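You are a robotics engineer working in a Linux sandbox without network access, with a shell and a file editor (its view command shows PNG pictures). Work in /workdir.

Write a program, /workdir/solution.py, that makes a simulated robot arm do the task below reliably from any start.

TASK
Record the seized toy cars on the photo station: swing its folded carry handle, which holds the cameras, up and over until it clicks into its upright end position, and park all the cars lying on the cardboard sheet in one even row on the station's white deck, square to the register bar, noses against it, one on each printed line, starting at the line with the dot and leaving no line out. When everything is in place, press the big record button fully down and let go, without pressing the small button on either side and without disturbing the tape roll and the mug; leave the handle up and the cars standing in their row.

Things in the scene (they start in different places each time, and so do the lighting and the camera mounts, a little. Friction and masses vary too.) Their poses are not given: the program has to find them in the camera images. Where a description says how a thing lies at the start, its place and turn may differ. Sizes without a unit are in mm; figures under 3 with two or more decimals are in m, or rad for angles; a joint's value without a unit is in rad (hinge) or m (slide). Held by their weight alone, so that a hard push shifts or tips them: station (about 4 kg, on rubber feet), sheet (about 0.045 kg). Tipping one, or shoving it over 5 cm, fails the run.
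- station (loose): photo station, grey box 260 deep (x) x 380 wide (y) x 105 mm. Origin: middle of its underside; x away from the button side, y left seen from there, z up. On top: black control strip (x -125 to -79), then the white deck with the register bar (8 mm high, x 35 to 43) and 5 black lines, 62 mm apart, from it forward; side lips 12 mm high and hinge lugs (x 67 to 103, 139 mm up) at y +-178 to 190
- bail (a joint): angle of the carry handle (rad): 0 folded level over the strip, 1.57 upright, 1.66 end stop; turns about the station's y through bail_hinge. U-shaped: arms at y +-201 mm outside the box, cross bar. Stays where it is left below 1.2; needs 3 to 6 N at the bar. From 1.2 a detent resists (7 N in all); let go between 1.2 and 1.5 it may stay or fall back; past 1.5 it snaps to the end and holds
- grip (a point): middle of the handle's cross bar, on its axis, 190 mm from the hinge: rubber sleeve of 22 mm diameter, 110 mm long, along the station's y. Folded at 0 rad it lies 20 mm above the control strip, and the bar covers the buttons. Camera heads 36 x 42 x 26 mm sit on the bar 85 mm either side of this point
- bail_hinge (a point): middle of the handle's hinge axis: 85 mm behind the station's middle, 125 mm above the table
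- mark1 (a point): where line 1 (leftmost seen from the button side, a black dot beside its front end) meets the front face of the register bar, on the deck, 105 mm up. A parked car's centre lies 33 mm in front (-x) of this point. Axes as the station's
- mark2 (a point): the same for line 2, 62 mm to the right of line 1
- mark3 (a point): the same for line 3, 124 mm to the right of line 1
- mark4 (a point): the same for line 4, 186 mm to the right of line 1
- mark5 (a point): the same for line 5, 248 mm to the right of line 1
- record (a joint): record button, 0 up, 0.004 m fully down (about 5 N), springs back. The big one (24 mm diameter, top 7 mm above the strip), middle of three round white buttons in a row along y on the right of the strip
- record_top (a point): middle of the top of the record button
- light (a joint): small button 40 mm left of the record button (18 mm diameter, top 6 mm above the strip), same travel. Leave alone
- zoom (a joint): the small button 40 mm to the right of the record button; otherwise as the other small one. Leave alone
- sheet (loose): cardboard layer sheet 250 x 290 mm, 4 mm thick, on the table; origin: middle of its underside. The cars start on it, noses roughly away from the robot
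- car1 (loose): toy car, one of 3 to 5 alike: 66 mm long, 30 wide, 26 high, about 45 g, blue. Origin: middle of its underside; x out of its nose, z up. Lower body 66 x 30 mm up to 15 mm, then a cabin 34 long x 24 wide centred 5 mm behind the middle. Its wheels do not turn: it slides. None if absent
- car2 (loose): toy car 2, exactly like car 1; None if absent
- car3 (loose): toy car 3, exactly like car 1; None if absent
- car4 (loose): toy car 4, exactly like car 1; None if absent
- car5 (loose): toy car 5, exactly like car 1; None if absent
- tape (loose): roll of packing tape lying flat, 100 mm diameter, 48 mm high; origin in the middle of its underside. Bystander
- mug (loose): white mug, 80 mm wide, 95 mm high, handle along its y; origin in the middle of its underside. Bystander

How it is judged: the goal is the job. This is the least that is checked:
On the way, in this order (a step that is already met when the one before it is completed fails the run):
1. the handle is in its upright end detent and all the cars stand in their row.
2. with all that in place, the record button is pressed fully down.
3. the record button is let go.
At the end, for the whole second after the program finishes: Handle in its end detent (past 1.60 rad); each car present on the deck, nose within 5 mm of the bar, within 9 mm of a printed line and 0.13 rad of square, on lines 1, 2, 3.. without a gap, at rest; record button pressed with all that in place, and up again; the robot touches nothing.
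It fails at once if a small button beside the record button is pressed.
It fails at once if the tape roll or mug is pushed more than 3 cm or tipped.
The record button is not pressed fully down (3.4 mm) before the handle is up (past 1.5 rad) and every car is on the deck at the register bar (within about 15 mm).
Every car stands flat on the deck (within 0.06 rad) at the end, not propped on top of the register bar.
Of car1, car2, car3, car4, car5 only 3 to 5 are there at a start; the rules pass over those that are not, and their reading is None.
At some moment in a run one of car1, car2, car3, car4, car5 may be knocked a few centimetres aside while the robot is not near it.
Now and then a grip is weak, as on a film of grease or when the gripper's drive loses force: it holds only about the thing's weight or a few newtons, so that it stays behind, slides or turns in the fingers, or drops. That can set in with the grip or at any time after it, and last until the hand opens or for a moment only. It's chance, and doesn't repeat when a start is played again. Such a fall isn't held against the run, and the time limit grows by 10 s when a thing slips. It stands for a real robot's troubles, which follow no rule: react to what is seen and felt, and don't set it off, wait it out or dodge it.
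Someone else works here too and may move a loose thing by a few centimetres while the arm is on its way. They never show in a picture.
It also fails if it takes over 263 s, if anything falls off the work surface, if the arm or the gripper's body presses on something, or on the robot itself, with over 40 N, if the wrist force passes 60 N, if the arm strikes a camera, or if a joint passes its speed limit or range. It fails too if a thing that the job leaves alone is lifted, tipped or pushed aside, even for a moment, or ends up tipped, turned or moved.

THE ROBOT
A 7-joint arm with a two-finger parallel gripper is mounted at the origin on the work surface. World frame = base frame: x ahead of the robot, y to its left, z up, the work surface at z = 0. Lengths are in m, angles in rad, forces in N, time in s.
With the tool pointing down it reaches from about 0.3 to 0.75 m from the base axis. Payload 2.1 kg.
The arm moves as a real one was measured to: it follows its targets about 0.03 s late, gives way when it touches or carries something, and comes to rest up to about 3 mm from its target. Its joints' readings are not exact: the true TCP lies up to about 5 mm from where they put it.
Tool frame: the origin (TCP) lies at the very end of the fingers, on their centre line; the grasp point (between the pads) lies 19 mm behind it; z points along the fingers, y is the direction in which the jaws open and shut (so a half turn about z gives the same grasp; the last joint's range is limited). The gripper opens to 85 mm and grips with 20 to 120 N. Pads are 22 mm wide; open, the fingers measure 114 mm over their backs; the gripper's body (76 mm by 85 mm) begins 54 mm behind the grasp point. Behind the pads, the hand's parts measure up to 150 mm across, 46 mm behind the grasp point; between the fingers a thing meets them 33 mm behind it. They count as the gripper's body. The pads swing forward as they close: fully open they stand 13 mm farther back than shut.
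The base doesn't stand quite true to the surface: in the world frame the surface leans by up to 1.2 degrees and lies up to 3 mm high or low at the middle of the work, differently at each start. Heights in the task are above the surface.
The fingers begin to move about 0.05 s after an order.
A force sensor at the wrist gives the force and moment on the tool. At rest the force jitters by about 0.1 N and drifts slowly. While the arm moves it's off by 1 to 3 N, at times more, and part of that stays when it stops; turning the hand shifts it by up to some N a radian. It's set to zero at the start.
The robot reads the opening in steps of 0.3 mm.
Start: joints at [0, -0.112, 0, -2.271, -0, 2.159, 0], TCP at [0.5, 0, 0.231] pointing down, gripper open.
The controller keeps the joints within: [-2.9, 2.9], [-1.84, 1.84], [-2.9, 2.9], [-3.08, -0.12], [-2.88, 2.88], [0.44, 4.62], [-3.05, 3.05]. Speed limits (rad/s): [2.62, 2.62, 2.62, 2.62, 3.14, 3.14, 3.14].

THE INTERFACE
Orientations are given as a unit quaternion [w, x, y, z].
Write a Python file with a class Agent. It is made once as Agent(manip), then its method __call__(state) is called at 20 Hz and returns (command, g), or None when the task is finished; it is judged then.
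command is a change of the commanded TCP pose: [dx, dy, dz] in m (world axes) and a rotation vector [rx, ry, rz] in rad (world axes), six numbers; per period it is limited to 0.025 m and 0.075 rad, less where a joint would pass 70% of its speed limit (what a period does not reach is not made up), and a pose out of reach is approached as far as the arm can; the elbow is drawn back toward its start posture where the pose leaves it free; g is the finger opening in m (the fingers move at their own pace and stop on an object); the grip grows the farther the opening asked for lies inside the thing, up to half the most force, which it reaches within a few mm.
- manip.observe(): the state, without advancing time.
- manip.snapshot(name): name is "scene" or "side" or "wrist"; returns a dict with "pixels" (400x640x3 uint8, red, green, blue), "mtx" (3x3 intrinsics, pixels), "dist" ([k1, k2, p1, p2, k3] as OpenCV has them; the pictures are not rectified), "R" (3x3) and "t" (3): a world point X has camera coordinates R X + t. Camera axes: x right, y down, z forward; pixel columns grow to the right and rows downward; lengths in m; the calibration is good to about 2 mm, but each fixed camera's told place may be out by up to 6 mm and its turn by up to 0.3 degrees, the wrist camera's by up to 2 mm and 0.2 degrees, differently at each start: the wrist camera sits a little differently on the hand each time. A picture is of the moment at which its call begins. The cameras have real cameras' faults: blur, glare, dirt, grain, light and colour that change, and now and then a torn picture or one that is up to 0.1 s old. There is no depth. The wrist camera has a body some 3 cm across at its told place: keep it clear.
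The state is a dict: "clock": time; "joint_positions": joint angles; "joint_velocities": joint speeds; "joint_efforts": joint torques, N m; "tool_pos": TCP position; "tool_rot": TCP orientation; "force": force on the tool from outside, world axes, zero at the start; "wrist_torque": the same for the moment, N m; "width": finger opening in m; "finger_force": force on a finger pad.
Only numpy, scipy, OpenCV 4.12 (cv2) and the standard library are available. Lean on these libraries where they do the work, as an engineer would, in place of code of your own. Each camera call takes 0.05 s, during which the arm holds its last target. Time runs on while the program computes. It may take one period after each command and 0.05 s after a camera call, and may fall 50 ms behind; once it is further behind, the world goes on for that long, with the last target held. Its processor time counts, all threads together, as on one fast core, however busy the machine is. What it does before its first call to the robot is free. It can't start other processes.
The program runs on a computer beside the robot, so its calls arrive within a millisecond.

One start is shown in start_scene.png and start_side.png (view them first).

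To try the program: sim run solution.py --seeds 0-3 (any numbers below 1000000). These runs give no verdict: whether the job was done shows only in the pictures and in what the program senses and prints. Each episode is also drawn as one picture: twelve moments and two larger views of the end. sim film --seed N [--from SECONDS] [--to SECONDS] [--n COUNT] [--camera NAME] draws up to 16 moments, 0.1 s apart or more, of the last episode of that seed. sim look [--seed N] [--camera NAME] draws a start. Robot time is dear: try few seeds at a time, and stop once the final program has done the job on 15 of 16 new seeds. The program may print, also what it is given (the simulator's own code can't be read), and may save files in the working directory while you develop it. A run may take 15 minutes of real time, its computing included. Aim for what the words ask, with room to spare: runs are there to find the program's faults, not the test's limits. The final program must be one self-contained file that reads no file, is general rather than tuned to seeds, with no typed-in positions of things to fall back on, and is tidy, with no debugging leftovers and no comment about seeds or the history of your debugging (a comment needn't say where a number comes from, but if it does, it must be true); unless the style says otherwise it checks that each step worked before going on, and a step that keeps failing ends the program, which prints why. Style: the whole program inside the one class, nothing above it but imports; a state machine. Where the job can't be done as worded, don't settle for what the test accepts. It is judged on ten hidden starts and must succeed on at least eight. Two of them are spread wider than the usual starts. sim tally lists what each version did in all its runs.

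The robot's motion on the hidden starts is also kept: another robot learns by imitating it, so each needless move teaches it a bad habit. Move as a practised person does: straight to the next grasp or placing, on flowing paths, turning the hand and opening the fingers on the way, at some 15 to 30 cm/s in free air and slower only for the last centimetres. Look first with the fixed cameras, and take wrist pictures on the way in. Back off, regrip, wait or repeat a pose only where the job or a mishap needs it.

View /workdir/start_scene.png

View /workdir/start_side.png

```bash
cd /workdir; ls -la; sim --help; sim run --help; sim look --help; sim film --help; python3 -c "import sys,numpy,scipy,cv2;print(sys.version,numpy.__version__,scipy.__version__,cv2.__version__)"; nproc
```

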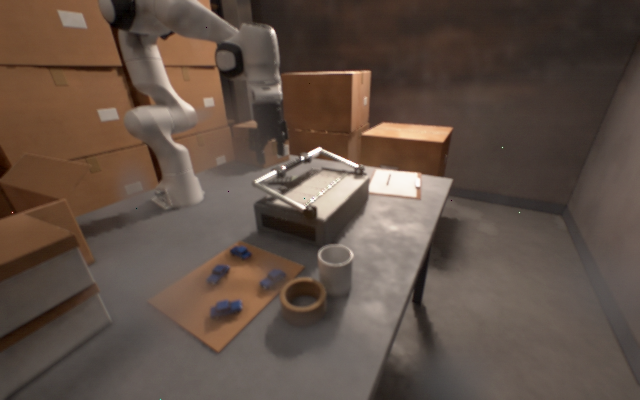

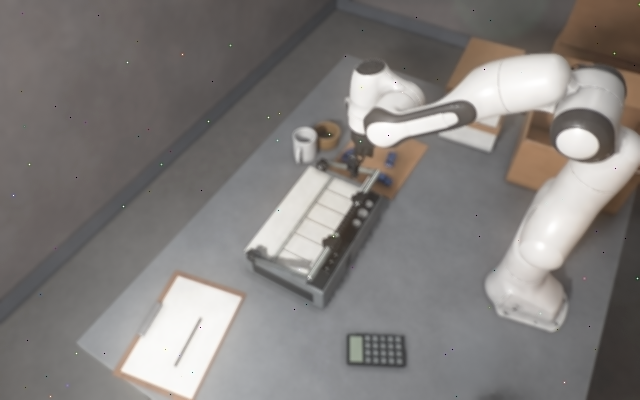

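```text
total 532
drwxr-xr-x  3 agent agent   4096 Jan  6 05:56 .
drwxr-xr-x 23 root  root    4096 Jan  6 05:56 ..
drwxr-xr-x  2 agent agent   4096 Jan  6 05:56 pics
-rw-r--r--  1 agent agent 295877 Jan  1  1970 start_scene.png
-rw-r--r--  1 agent agent 229698 Jan  1  1970 start_side.png
usage: sim [-h] {run,look,film,tally} ...

positional arguments:
  {run,look,film,tally}

options:
  -h, --help            show this help message and exit
usage: sim run [-h] [--seeds SEEDS] [--film] program

positional arguments:
  program

options:
  -h, --help     show this help message and exit
  --seeds SEEDS
  --film
usage: sim look [-h] [--seed SEED] [--camera CAMERA]

options:
  -h, --help       show this help message and exit
  --seed SEED
  --camera CAMERA
usage: sim film [-h] [--seed SEED] [--from START] [--to STOP] [--n N]
                [--camera CAMERA]

options:
  -h, --help       show this help message and exit
  --seed SEED
  --from START
  --to STOP
  --n N
  --camera CAMERA
3.13.15 (main, Aug  5 2026, 12:25:43) [GCC 15.3.0] 2.3.5 1.16.1 4.12.0
4
```

```bash
cd /workdir; mkdir -p data; cat > probe0.py <<'E'
import numpy as np, pickle, time, os
class Agent:
    def __init__(s, m):
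        s.m=m
    def __call__(s, st):
        d={'st':st}
        for n in ('scene','side','wrist'):
            d[n]=[s.m.snapshot(n) for i in range(3)]
        k=len([f for f in os.listdir('data') if f.startswith('p0_')])
        pickle.dump(d,open(f'data/p0_{k}.pkl','wb'))
        np.set_printoptions(precision=4,suppress=True)
        if k==0: print(st)
        for n in ('scene','side','wrist'):
            c=d[n][0]; print(n,c['mtx'].ravel(),c['dist'],-c['R'].T@c['t'],c['R'].ravel())
        return None
E
sim run probe0.py --seeds 0-0; ls data pics; sim look --seed 1 --camera wrist; sim tally
```

```text
seed 0: ran (1.75 s)
  peaks (forces smoothed over 0.04 s; joint_speed as a share of its limit): {'wrist_N': 0.04, 'joint_speed': 0.0}
  printed:
    {'clock': 0.0, 'joint_positions': array([-0.    , -0.1124,  0.    , -2.2728, -0.    ,  2.1586,  0.    ]), 'joint_velocities': array([-0.0016, -0.0009, -0.0021, -0.0002,  0.0006,  0.0033,  0.0001]), 'joint_efforts': array([ -0.3377, -27.0331,  -0.4159,  23.6743,   0.657 ,   2.6917,
            -0.0361]), 'tool_pos': array([ 0.4991, -0.    ,  0.2307]), 'tool_rot': array([ 0.    ,  1.    ,  0.    , -0.0009]), 'force': array([0., 0., 0.]), 'wrist_torque': array([-0.0014, -0.0009, -0.0021]), 'finger_force': 0.0, 'width': 0.085255}
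    scene [274.5926   0.     319.5      0.     274.5926 199.5      0.       0.
       1.    ] [-0.0091  0.0116  0.      0.      0.    ] [ 1.0238 -0.6093  0.5136] [ 0.8474  0.5308  0.0066  0.2456 -0.381  -0.8913 -0.4707  0.757  -0.4533]
    side [493.37   0.   316.42   0.   493.37 177.2    0.     0.     1.  ] [0. 0. 0. 0. 0.] [0.1066 0.8414 1.2604] [-0.8365 -0.5479  0.0072 -0.4151  0.6251 -0.661   0.3576 -0.5559 -0.7504]
    wrist [360.3333   0.     320.3333   0.     360.1667 199.8333   0.       0.
       1.    ] [-0.028   0.0185  0.      0.      0.    ] [ 0.4209 -0.0237  0.3737] [-0.0001  1.      0.0006  0.9516 -0.0001  0.3072  0.3072  0.0006 -0.9516]
1 run
data:
p0_0.pkl

pics:
picture: /workdir/pics/look_1.png
version 1, probe0.py: 1 runs, on seeds 0; peak wrist force 0 N, highest fall 0 mm, largest shift of a thing to be left alone 0 mm
The program as it stands hasn't run.
```

```bash
cd /workdir; sim run probe0.py --seeds 1-9 | grep -v peaks; ls data pics; cat > mont.py <<'E'
import pickle,cv2,numpy as np,sys
for j,ks in enumerate([range(0,5),range(5,10)]):
    rows=[]
    for k in ks:
        d=pickle.load(open(f'data/p0_{k}.pkl','rb'))
        rows.append(np.hstack([d[n][0]['pixels'] for n in('scene','side','wrist')]))
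    cv2.imwrite(f'pics/m{j}.png',np.vstack(rows)[...,::-1])
E
python3 mont.py
```

View /workdir/pics/m0.png

View /workdir/pics/m1.png

```text
seed 1: ran (1.75 s)
  printed:
    scene [274.5926   0.     319.5      0.     274.5926 199.5      0.       0.
       1.    ] [-0.0091  0.0116  0.      0.      0.    ] [ 1.0342 -0.6245  0.4737] [ 0.8542  0.5199 -0.0067  0.2075 -0.3528 -0.9124 -0.4767  0.778  -0.4093]
    side [493.37   0.   316.42   0.   493.37 177.2    0.     0.     1.  ] [0. 0. 0. 0. 0.] [0.1267 0.8711 1.2702] [-0.8548 -0.519   0.0008 -0.3908  0.6425 -0.6592  0.3416 -0.5638 -0.752 ]
    wrist [360.3333   0.     320.3333   0.     360.1667 199.8333   0.       0.
       1.    ] [-0.028   0.0185  0.      0.      0.    ] [ 0.4209 -0.0237  0.3737] [-0.0001  1.      0.0006  0.9516 -0.0001  0.3072  0.3072  0.0006 -0.9516]
seed 2: ran (1.87 s, 0.12 s of it while the program computed)
  printed:
    scene [274.5926   0.     319.5      0.     274.5926 199.5      0.       0.
       1.    ] [-0.0091  0.0116  0.      0.      0.    ] [ 1.0411 -0.6043  0.496 ] [ 0.8416  0.54   -0.0127  0.2333 -0.3846 -0.8931 -0.4872  0.7486 -0.4497]
    side [493.37   0.   316.42   0.   493.37 177.2    0.     0.     1.  ] [0. 0. 0. 0. 0.] [0.0975 0.8558 1.2937] [-0.8394 -0.5434 -0.009  -0.4026  0.6329 -0.6613  0.365  -0.5515 -0.75  ]
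    wrist [360.3333   0.     320.3333   0.     360.1667 199.8333   0.       0.
       1.    ] [-0.028   0.0185  0.      0.      0.    ] [ 0.4209 -0.0237  0.3737] [-0.0001  1.      0.0006  0.9516 -0.0001  0.3072  0.3072  0.0006 -0.9516]
seed 3: ran (1.75 s)
  printed:
    scene [274.5926   0.     319.5      0.     274.5926 199.5      0.       0.
       1.    ] [-0.0091  0.0116  0.      0.      0.    ] [ 1.0321 -0.6158  0.507 ] [ 0.8423  0.5387  0.0146  0.2601 -0.3827 -0.8865 -0.472   0.7505 -0.4625]
    side [493.37   0.   316.42   0.   493.37 177.2    0.     0.     1.  ] [0. 0. 0. 0. 0.] [0.061  0.8721 1.2404] [-0.8446 -0.5353 -0.0109 -0.3807  0.6148 -0.6907  0.3764 -0.5793 -0.723 ]
    wrist [360.3333   0.     320.3333   0.     360.1667 199.8333   0.       0.
       1.    ] [-0.028   0.0185  0.      0.      0.    ] [ 0.4209 -0.0237  0.3737] [-0.0001  1.      0.0006  0.9516 -0.0001  0.3072  0.3072  0.0006 -0.9516]
seed 4: ran (1.75 s)
  printed:
    scene [274.5926   0.     319.5      0.     274.5926 199.5      0.       0.
       1.    ] [-0.0091  0.0116  0.      0.      0.    ] [ 1.0456 -0.586   0.505 ] [ 0.8332  0.5525 -0.0235  0.2202 -0.3703 -0.9024 -0.5073  0.7467 -0.4302]
    side [493.37   0.   316.42   0.   493.37 177.2    0.     0.     1.  ] [0. 0. 0. 0. 0.] [0.1364 0.8471 1.2833] [-0.8571 -0.5149  0.0156 -0.4     0.6462 -0.6499  0.3246 -0.5633 -0.7599]
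    wrist [360.3333   0.     320.3333   0.     360.1667 199.8333   0.       0.
       1.    ] [-0.028   0.0185  0.      0.      0.    ] [ 0.4209 -0.0237  0.3737] [-0.0001  1.      0.0006  0.9516 -0.0001  0.3072  0.3072  0.0006 -0.9516]
seed 5: ran (1.75 s)
  printed:
    scene [274.5926   0.     319.5      0.     274.5926 199.5      0.       0.
       1.    ] [-0.0091  0.0116  0.      0.      0.    ] [ 1.0301 -0.6243  0.4919] [ 0.853   0.5212  0.0266  0.2419 -0.3497 -0.9051 -0.4625  0.7785 -0.4244]
    side [493.37   0.   316.42   0.   493.37 177.2    0.     0.     1.  ] [0. 0. 0. 0. 0.] [0.0893 0.8445 1.2818] [-0.8523 -0.5222 -0.0281 -0.375   0.6478 -0.6631  0.3645 -0.5547 -0.748 ]
    wrist [360.3333   0.     320.3333   0.     360.1667 199.8333   0.       0.
       1.    ] [-0.028   0.0185  0.      0.      0.    ] [ 0.4209 -0.0237  0.3737] [-0.0001  1.      0.0006  0.9516 -0.0001  0.3072  0.3072  0.0006 -0.9516]
seed 6: ran (1.75 s)
  printed:
    scene [274.5926   0.     319.5      0.     274.5926 199.5      0.       0.
       1.    ] [-0.0091  0.0116  0.      0.      0.    ] [ 1.0325 -0.6111  0.5052] [ 0.8509  0.5252 -0.0063  0.2241 -0.3738 -0.9    -0.4751  0.7645 -0.4358]
    side [493.37   0.   316.42   0.   493.37 177.2    0.     0.     1.  ] [0. 0. 0. 0. 0.] [0.1244 0.8516 1.2742] [-0.8426 -0.5379  0.0265 -0.4164  0.6195 -0.6655  0.3416 -0.5717 -0.746 ]
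    wrist [360.3333   0.     320.3333   0.     360.1667 199.8333   0.       0.
       1.    ] [-0.028   0.0185  0.      0.      0.    ] [ 0.4209 -0.0237  0.3737] [-0.0001  1.      0.0006  0.9516 -0.0001  0.3072  0.3072  0.0006 -0.9516]
seed 7: ran (1.9 s, 0.15 s of it while the program computed)
  printed:
    scene [274.5926   0.     319.5      0.     274.5926 199.5      0.       0.
       1.    ] [-0.0091  0.0116  0.      0.      0.    ] [ 1.0133 -0.6285  0.4735] [ 0.8649  0.5019 -0.0116  0.2016 -0.3683 -0.9076 -0.4598  0.7826 -0.4197]
    side [493.37   0.   316.42   0.   493.37 177.2    0.     0.     1.  ] [0. 0. 0. 0. 0.] [0.0758 0.8305 1.2783] [-0.8475 -0.5296 -0.0353 -0.3849  0.6589 -0.6463  0.3655 -0.5342 -0.7622]
    wrist [360.3333   0.     320.3333   0.     360.1667 199.8333   0.       0.
       1.    ] [-0.028   0.0185  0.      0.      0.    ] [ 0.4209 -0.0237  0.3737] [-0.0001  1.      0.0006  0.9516 -0.0001  0.3072  0.3072  0.0006 -0.9516]
seed 8: ran (1.75 s)
  printed:
    scene [274.5926   0.     319.5      0.     274.5926 199.5      0.       0.
       1.    ] [-0.0091  0.0116  0.      0.      0.    ] [ 1.0602 -0.6036  0.4765] [ 0.8234  0.5671 -0.0192  0.2162 -0.3448 -0.9134 -0.5246  0.748  -0.4066]
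    side [493.37   0.   316.42   0.   493.37 177.2    0.     0.     1.  ] [0. 0. 0. 0. 0.] [0.1298 0.8592 1.2888] [-0.8499 -0.5268  0.0099 -0.4021  0.6363 -0.6584  0.3406 -0.5635 -0.7526]
    wrist [360.3333   0.     320.3333   0.     360.1667 199.8333   0.       0.
       1.    ] [-0.028   0.0185  0.      0.      0.    ] [ 0.4209 -0.0237  0.3737] [-0.0001  1.      0.0006  0.9516 -0.0001  0.3072  0.3072  0.0006 -0.9516]
seed 9: ran (1.75 s)
  printed:
    scene [274.5926   0.     319.5      0.     274.5926 199.5      0.       0.
       1.    ] [-0.0091  0.0116  0.      0.      0.    ] [ 1.0377 -0.593   0.489 ] [ 0.8529  0.522  -0.0099  0.2087 -0.3584 -0.9099 -0.4785  0.774  -0.4146]
    side [493.37   0.   316.42   0.   493.37 177.2    0.     0.     1.  ] [0. 0. 0. 0. 0.] [0.1364 0.881  1.2709] [-0.8341 -0.5507  0.0325 -0.4317  0.615  -0.6598  0.3433 -0.5644 -0.7507]
    wrist [360.3333   0.     320.3333   0.     360.1667 199.8333   0.       0.
       1.    ] [-0.028   0.0185  0.      0.      0.    ] [ 0.4209 -0.0237  0.3737] [-0.0001  1.      0.0006  0.9516 -0.0001  0.3072  0.3072  0.0006 -0.9516]
9 run
data:
p0_0.pkl
p0_1.pkl
p0_2.pkl
p0_3.pkl
p0_4.pkl
p0_5.pkl
p0_6.pkl
p0_7.pkl
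p0_8.pkl
p0_9.pkl

pics:
look_1.png
```

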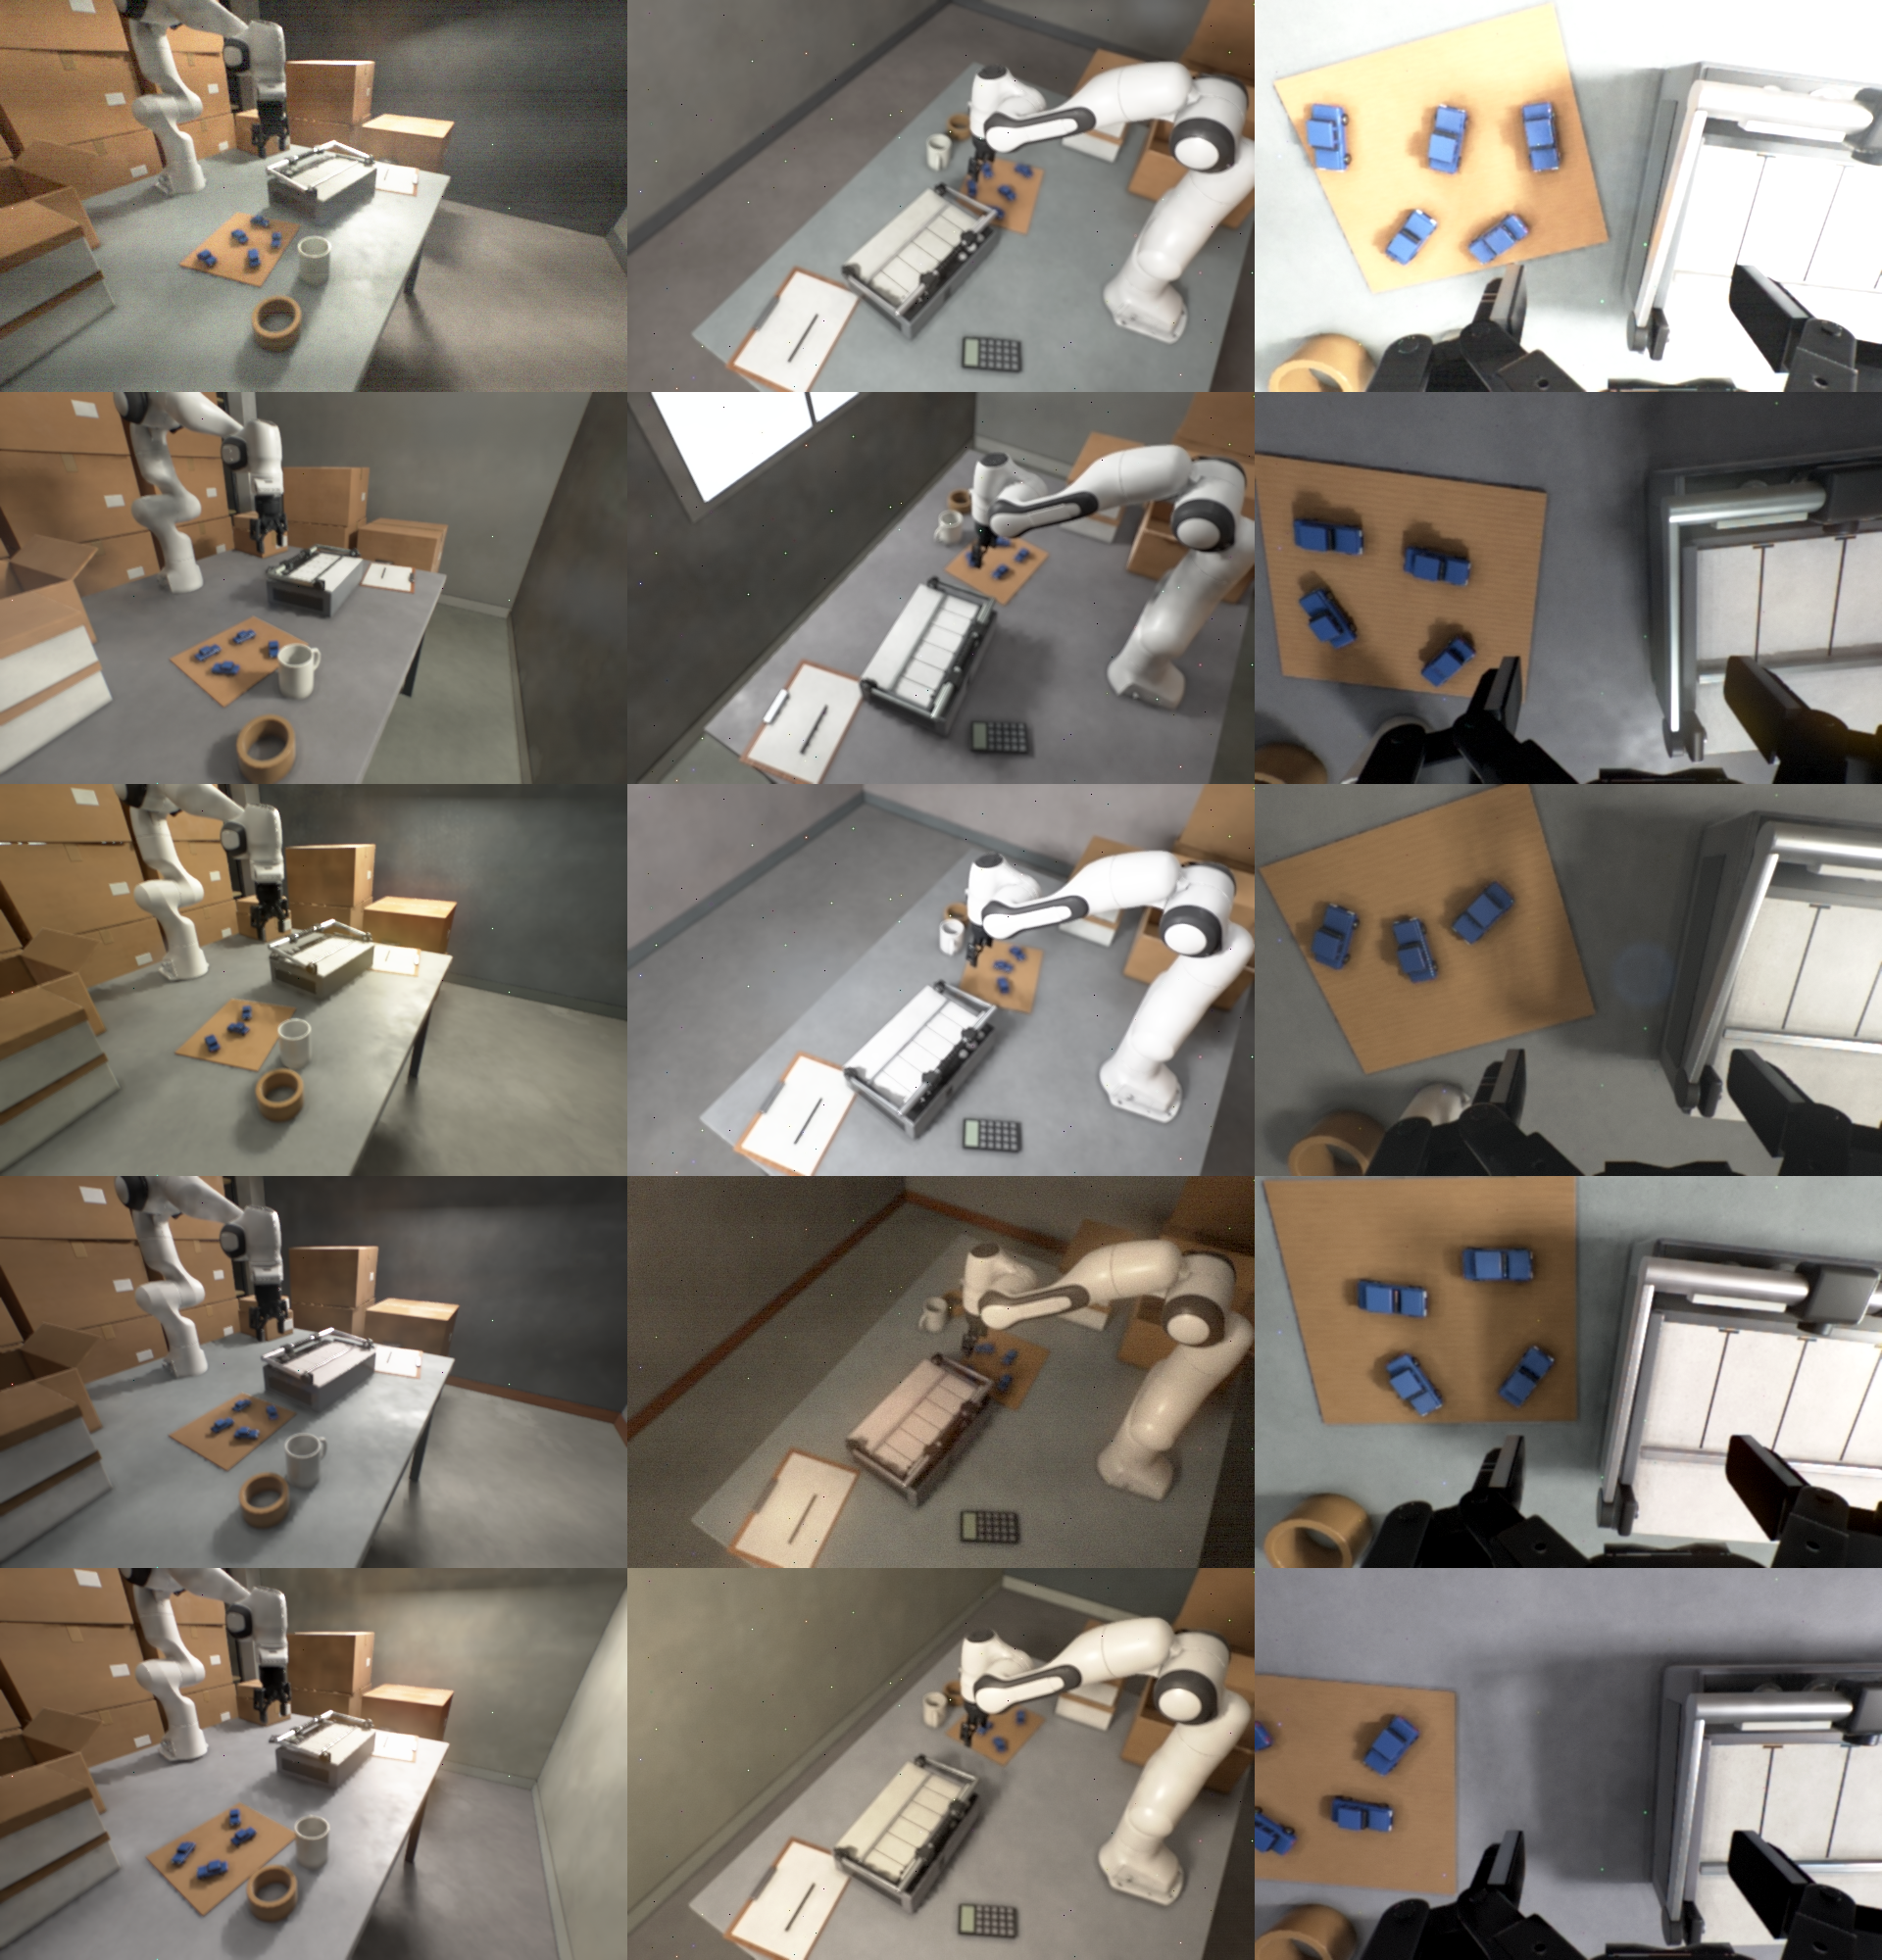

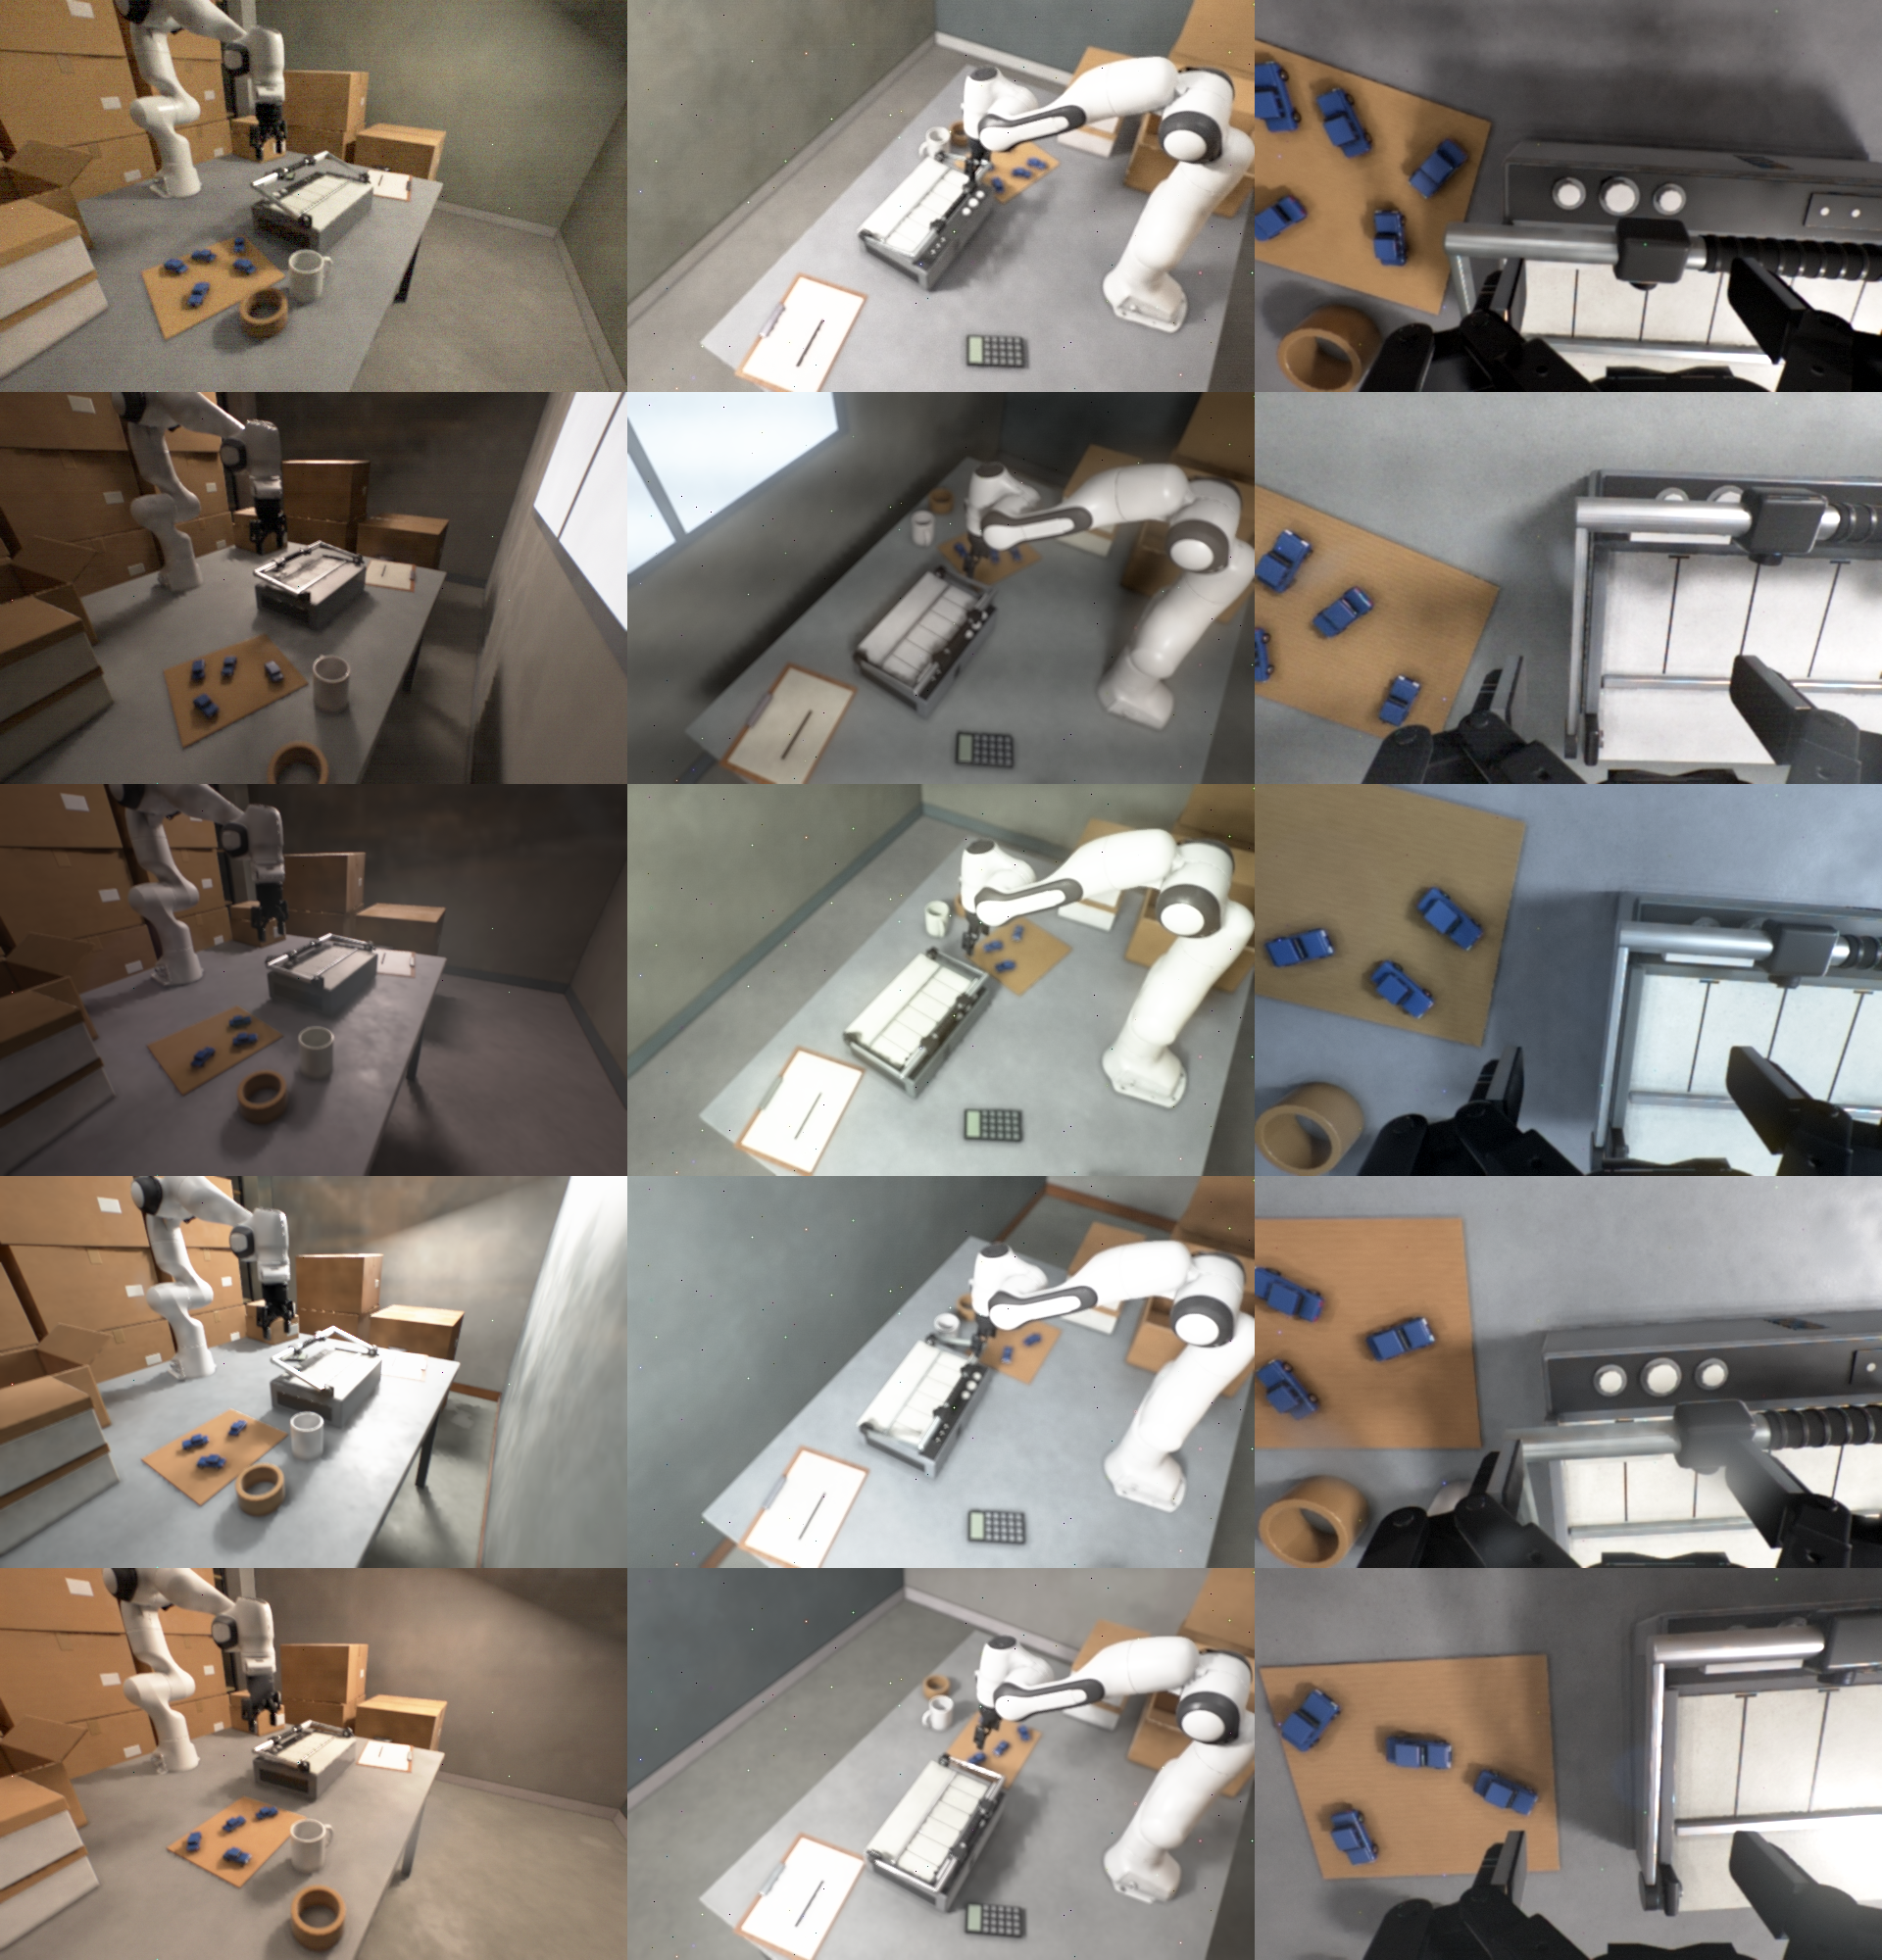

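```bash
cd /workdir; cat > z.py <<'E'
import pickle,cv2,numpy as np,sys
T=[]
for k in range(10):
    d=pickle.load(open(f'data/p0_{k}.pkl','rb'))
    im=d['wrist'][0]['pixels']; f=im.astype(float)
    m=((f[...,2]>1.35*f[...,0]+8)&(f[...,2]>1.25*f[...,1])).astype(np.uint8)
    m=cv2.morphologyEx(m,cv2.MORPH_CLOSE,np.ones((7,7)))
    n,l,s,c=cv2.connectedComponentsWithStats(m)
    for i in range(1,n):
        if s[i,4]>600:
            p=cv2.resize(cv2.getRectSubPix(im,(90,90),tuple(c[i])),None,fx=2.6,fy=2.6,interpolation=cv2.INTER_CUBIC).copy()
            cv2.putText(p,str(k),(5,20),0,.7,(255,255,255),2); T.append(p)
while len(T)%8: T.append(T[0]*0)
cv2.imwrite('pics/z.png',np.vstack([np.hstack(T[i:i+8]) for i in range(0,len(T),8)])[...,::-1])
rows=[]
for k in (0,3,5,8):
    d=pickle.load(open(f'data/p0_{k}.pkl','rb'))
    rows.append(cv2.resize(d['side'][0]['pixels'][140:350,200:420],None,fx=4,fy=4,interpolation=cv2.INTER_CUBIC))
cv2.imwrite('pics/z2.png',np.vstack([np.hstack(rows[:2]),np.hstack(rows[2:])])[...,::-1])
E
python3 z.py
```

View /workdir/pics/z.png

View /workdir/pics/z2.png

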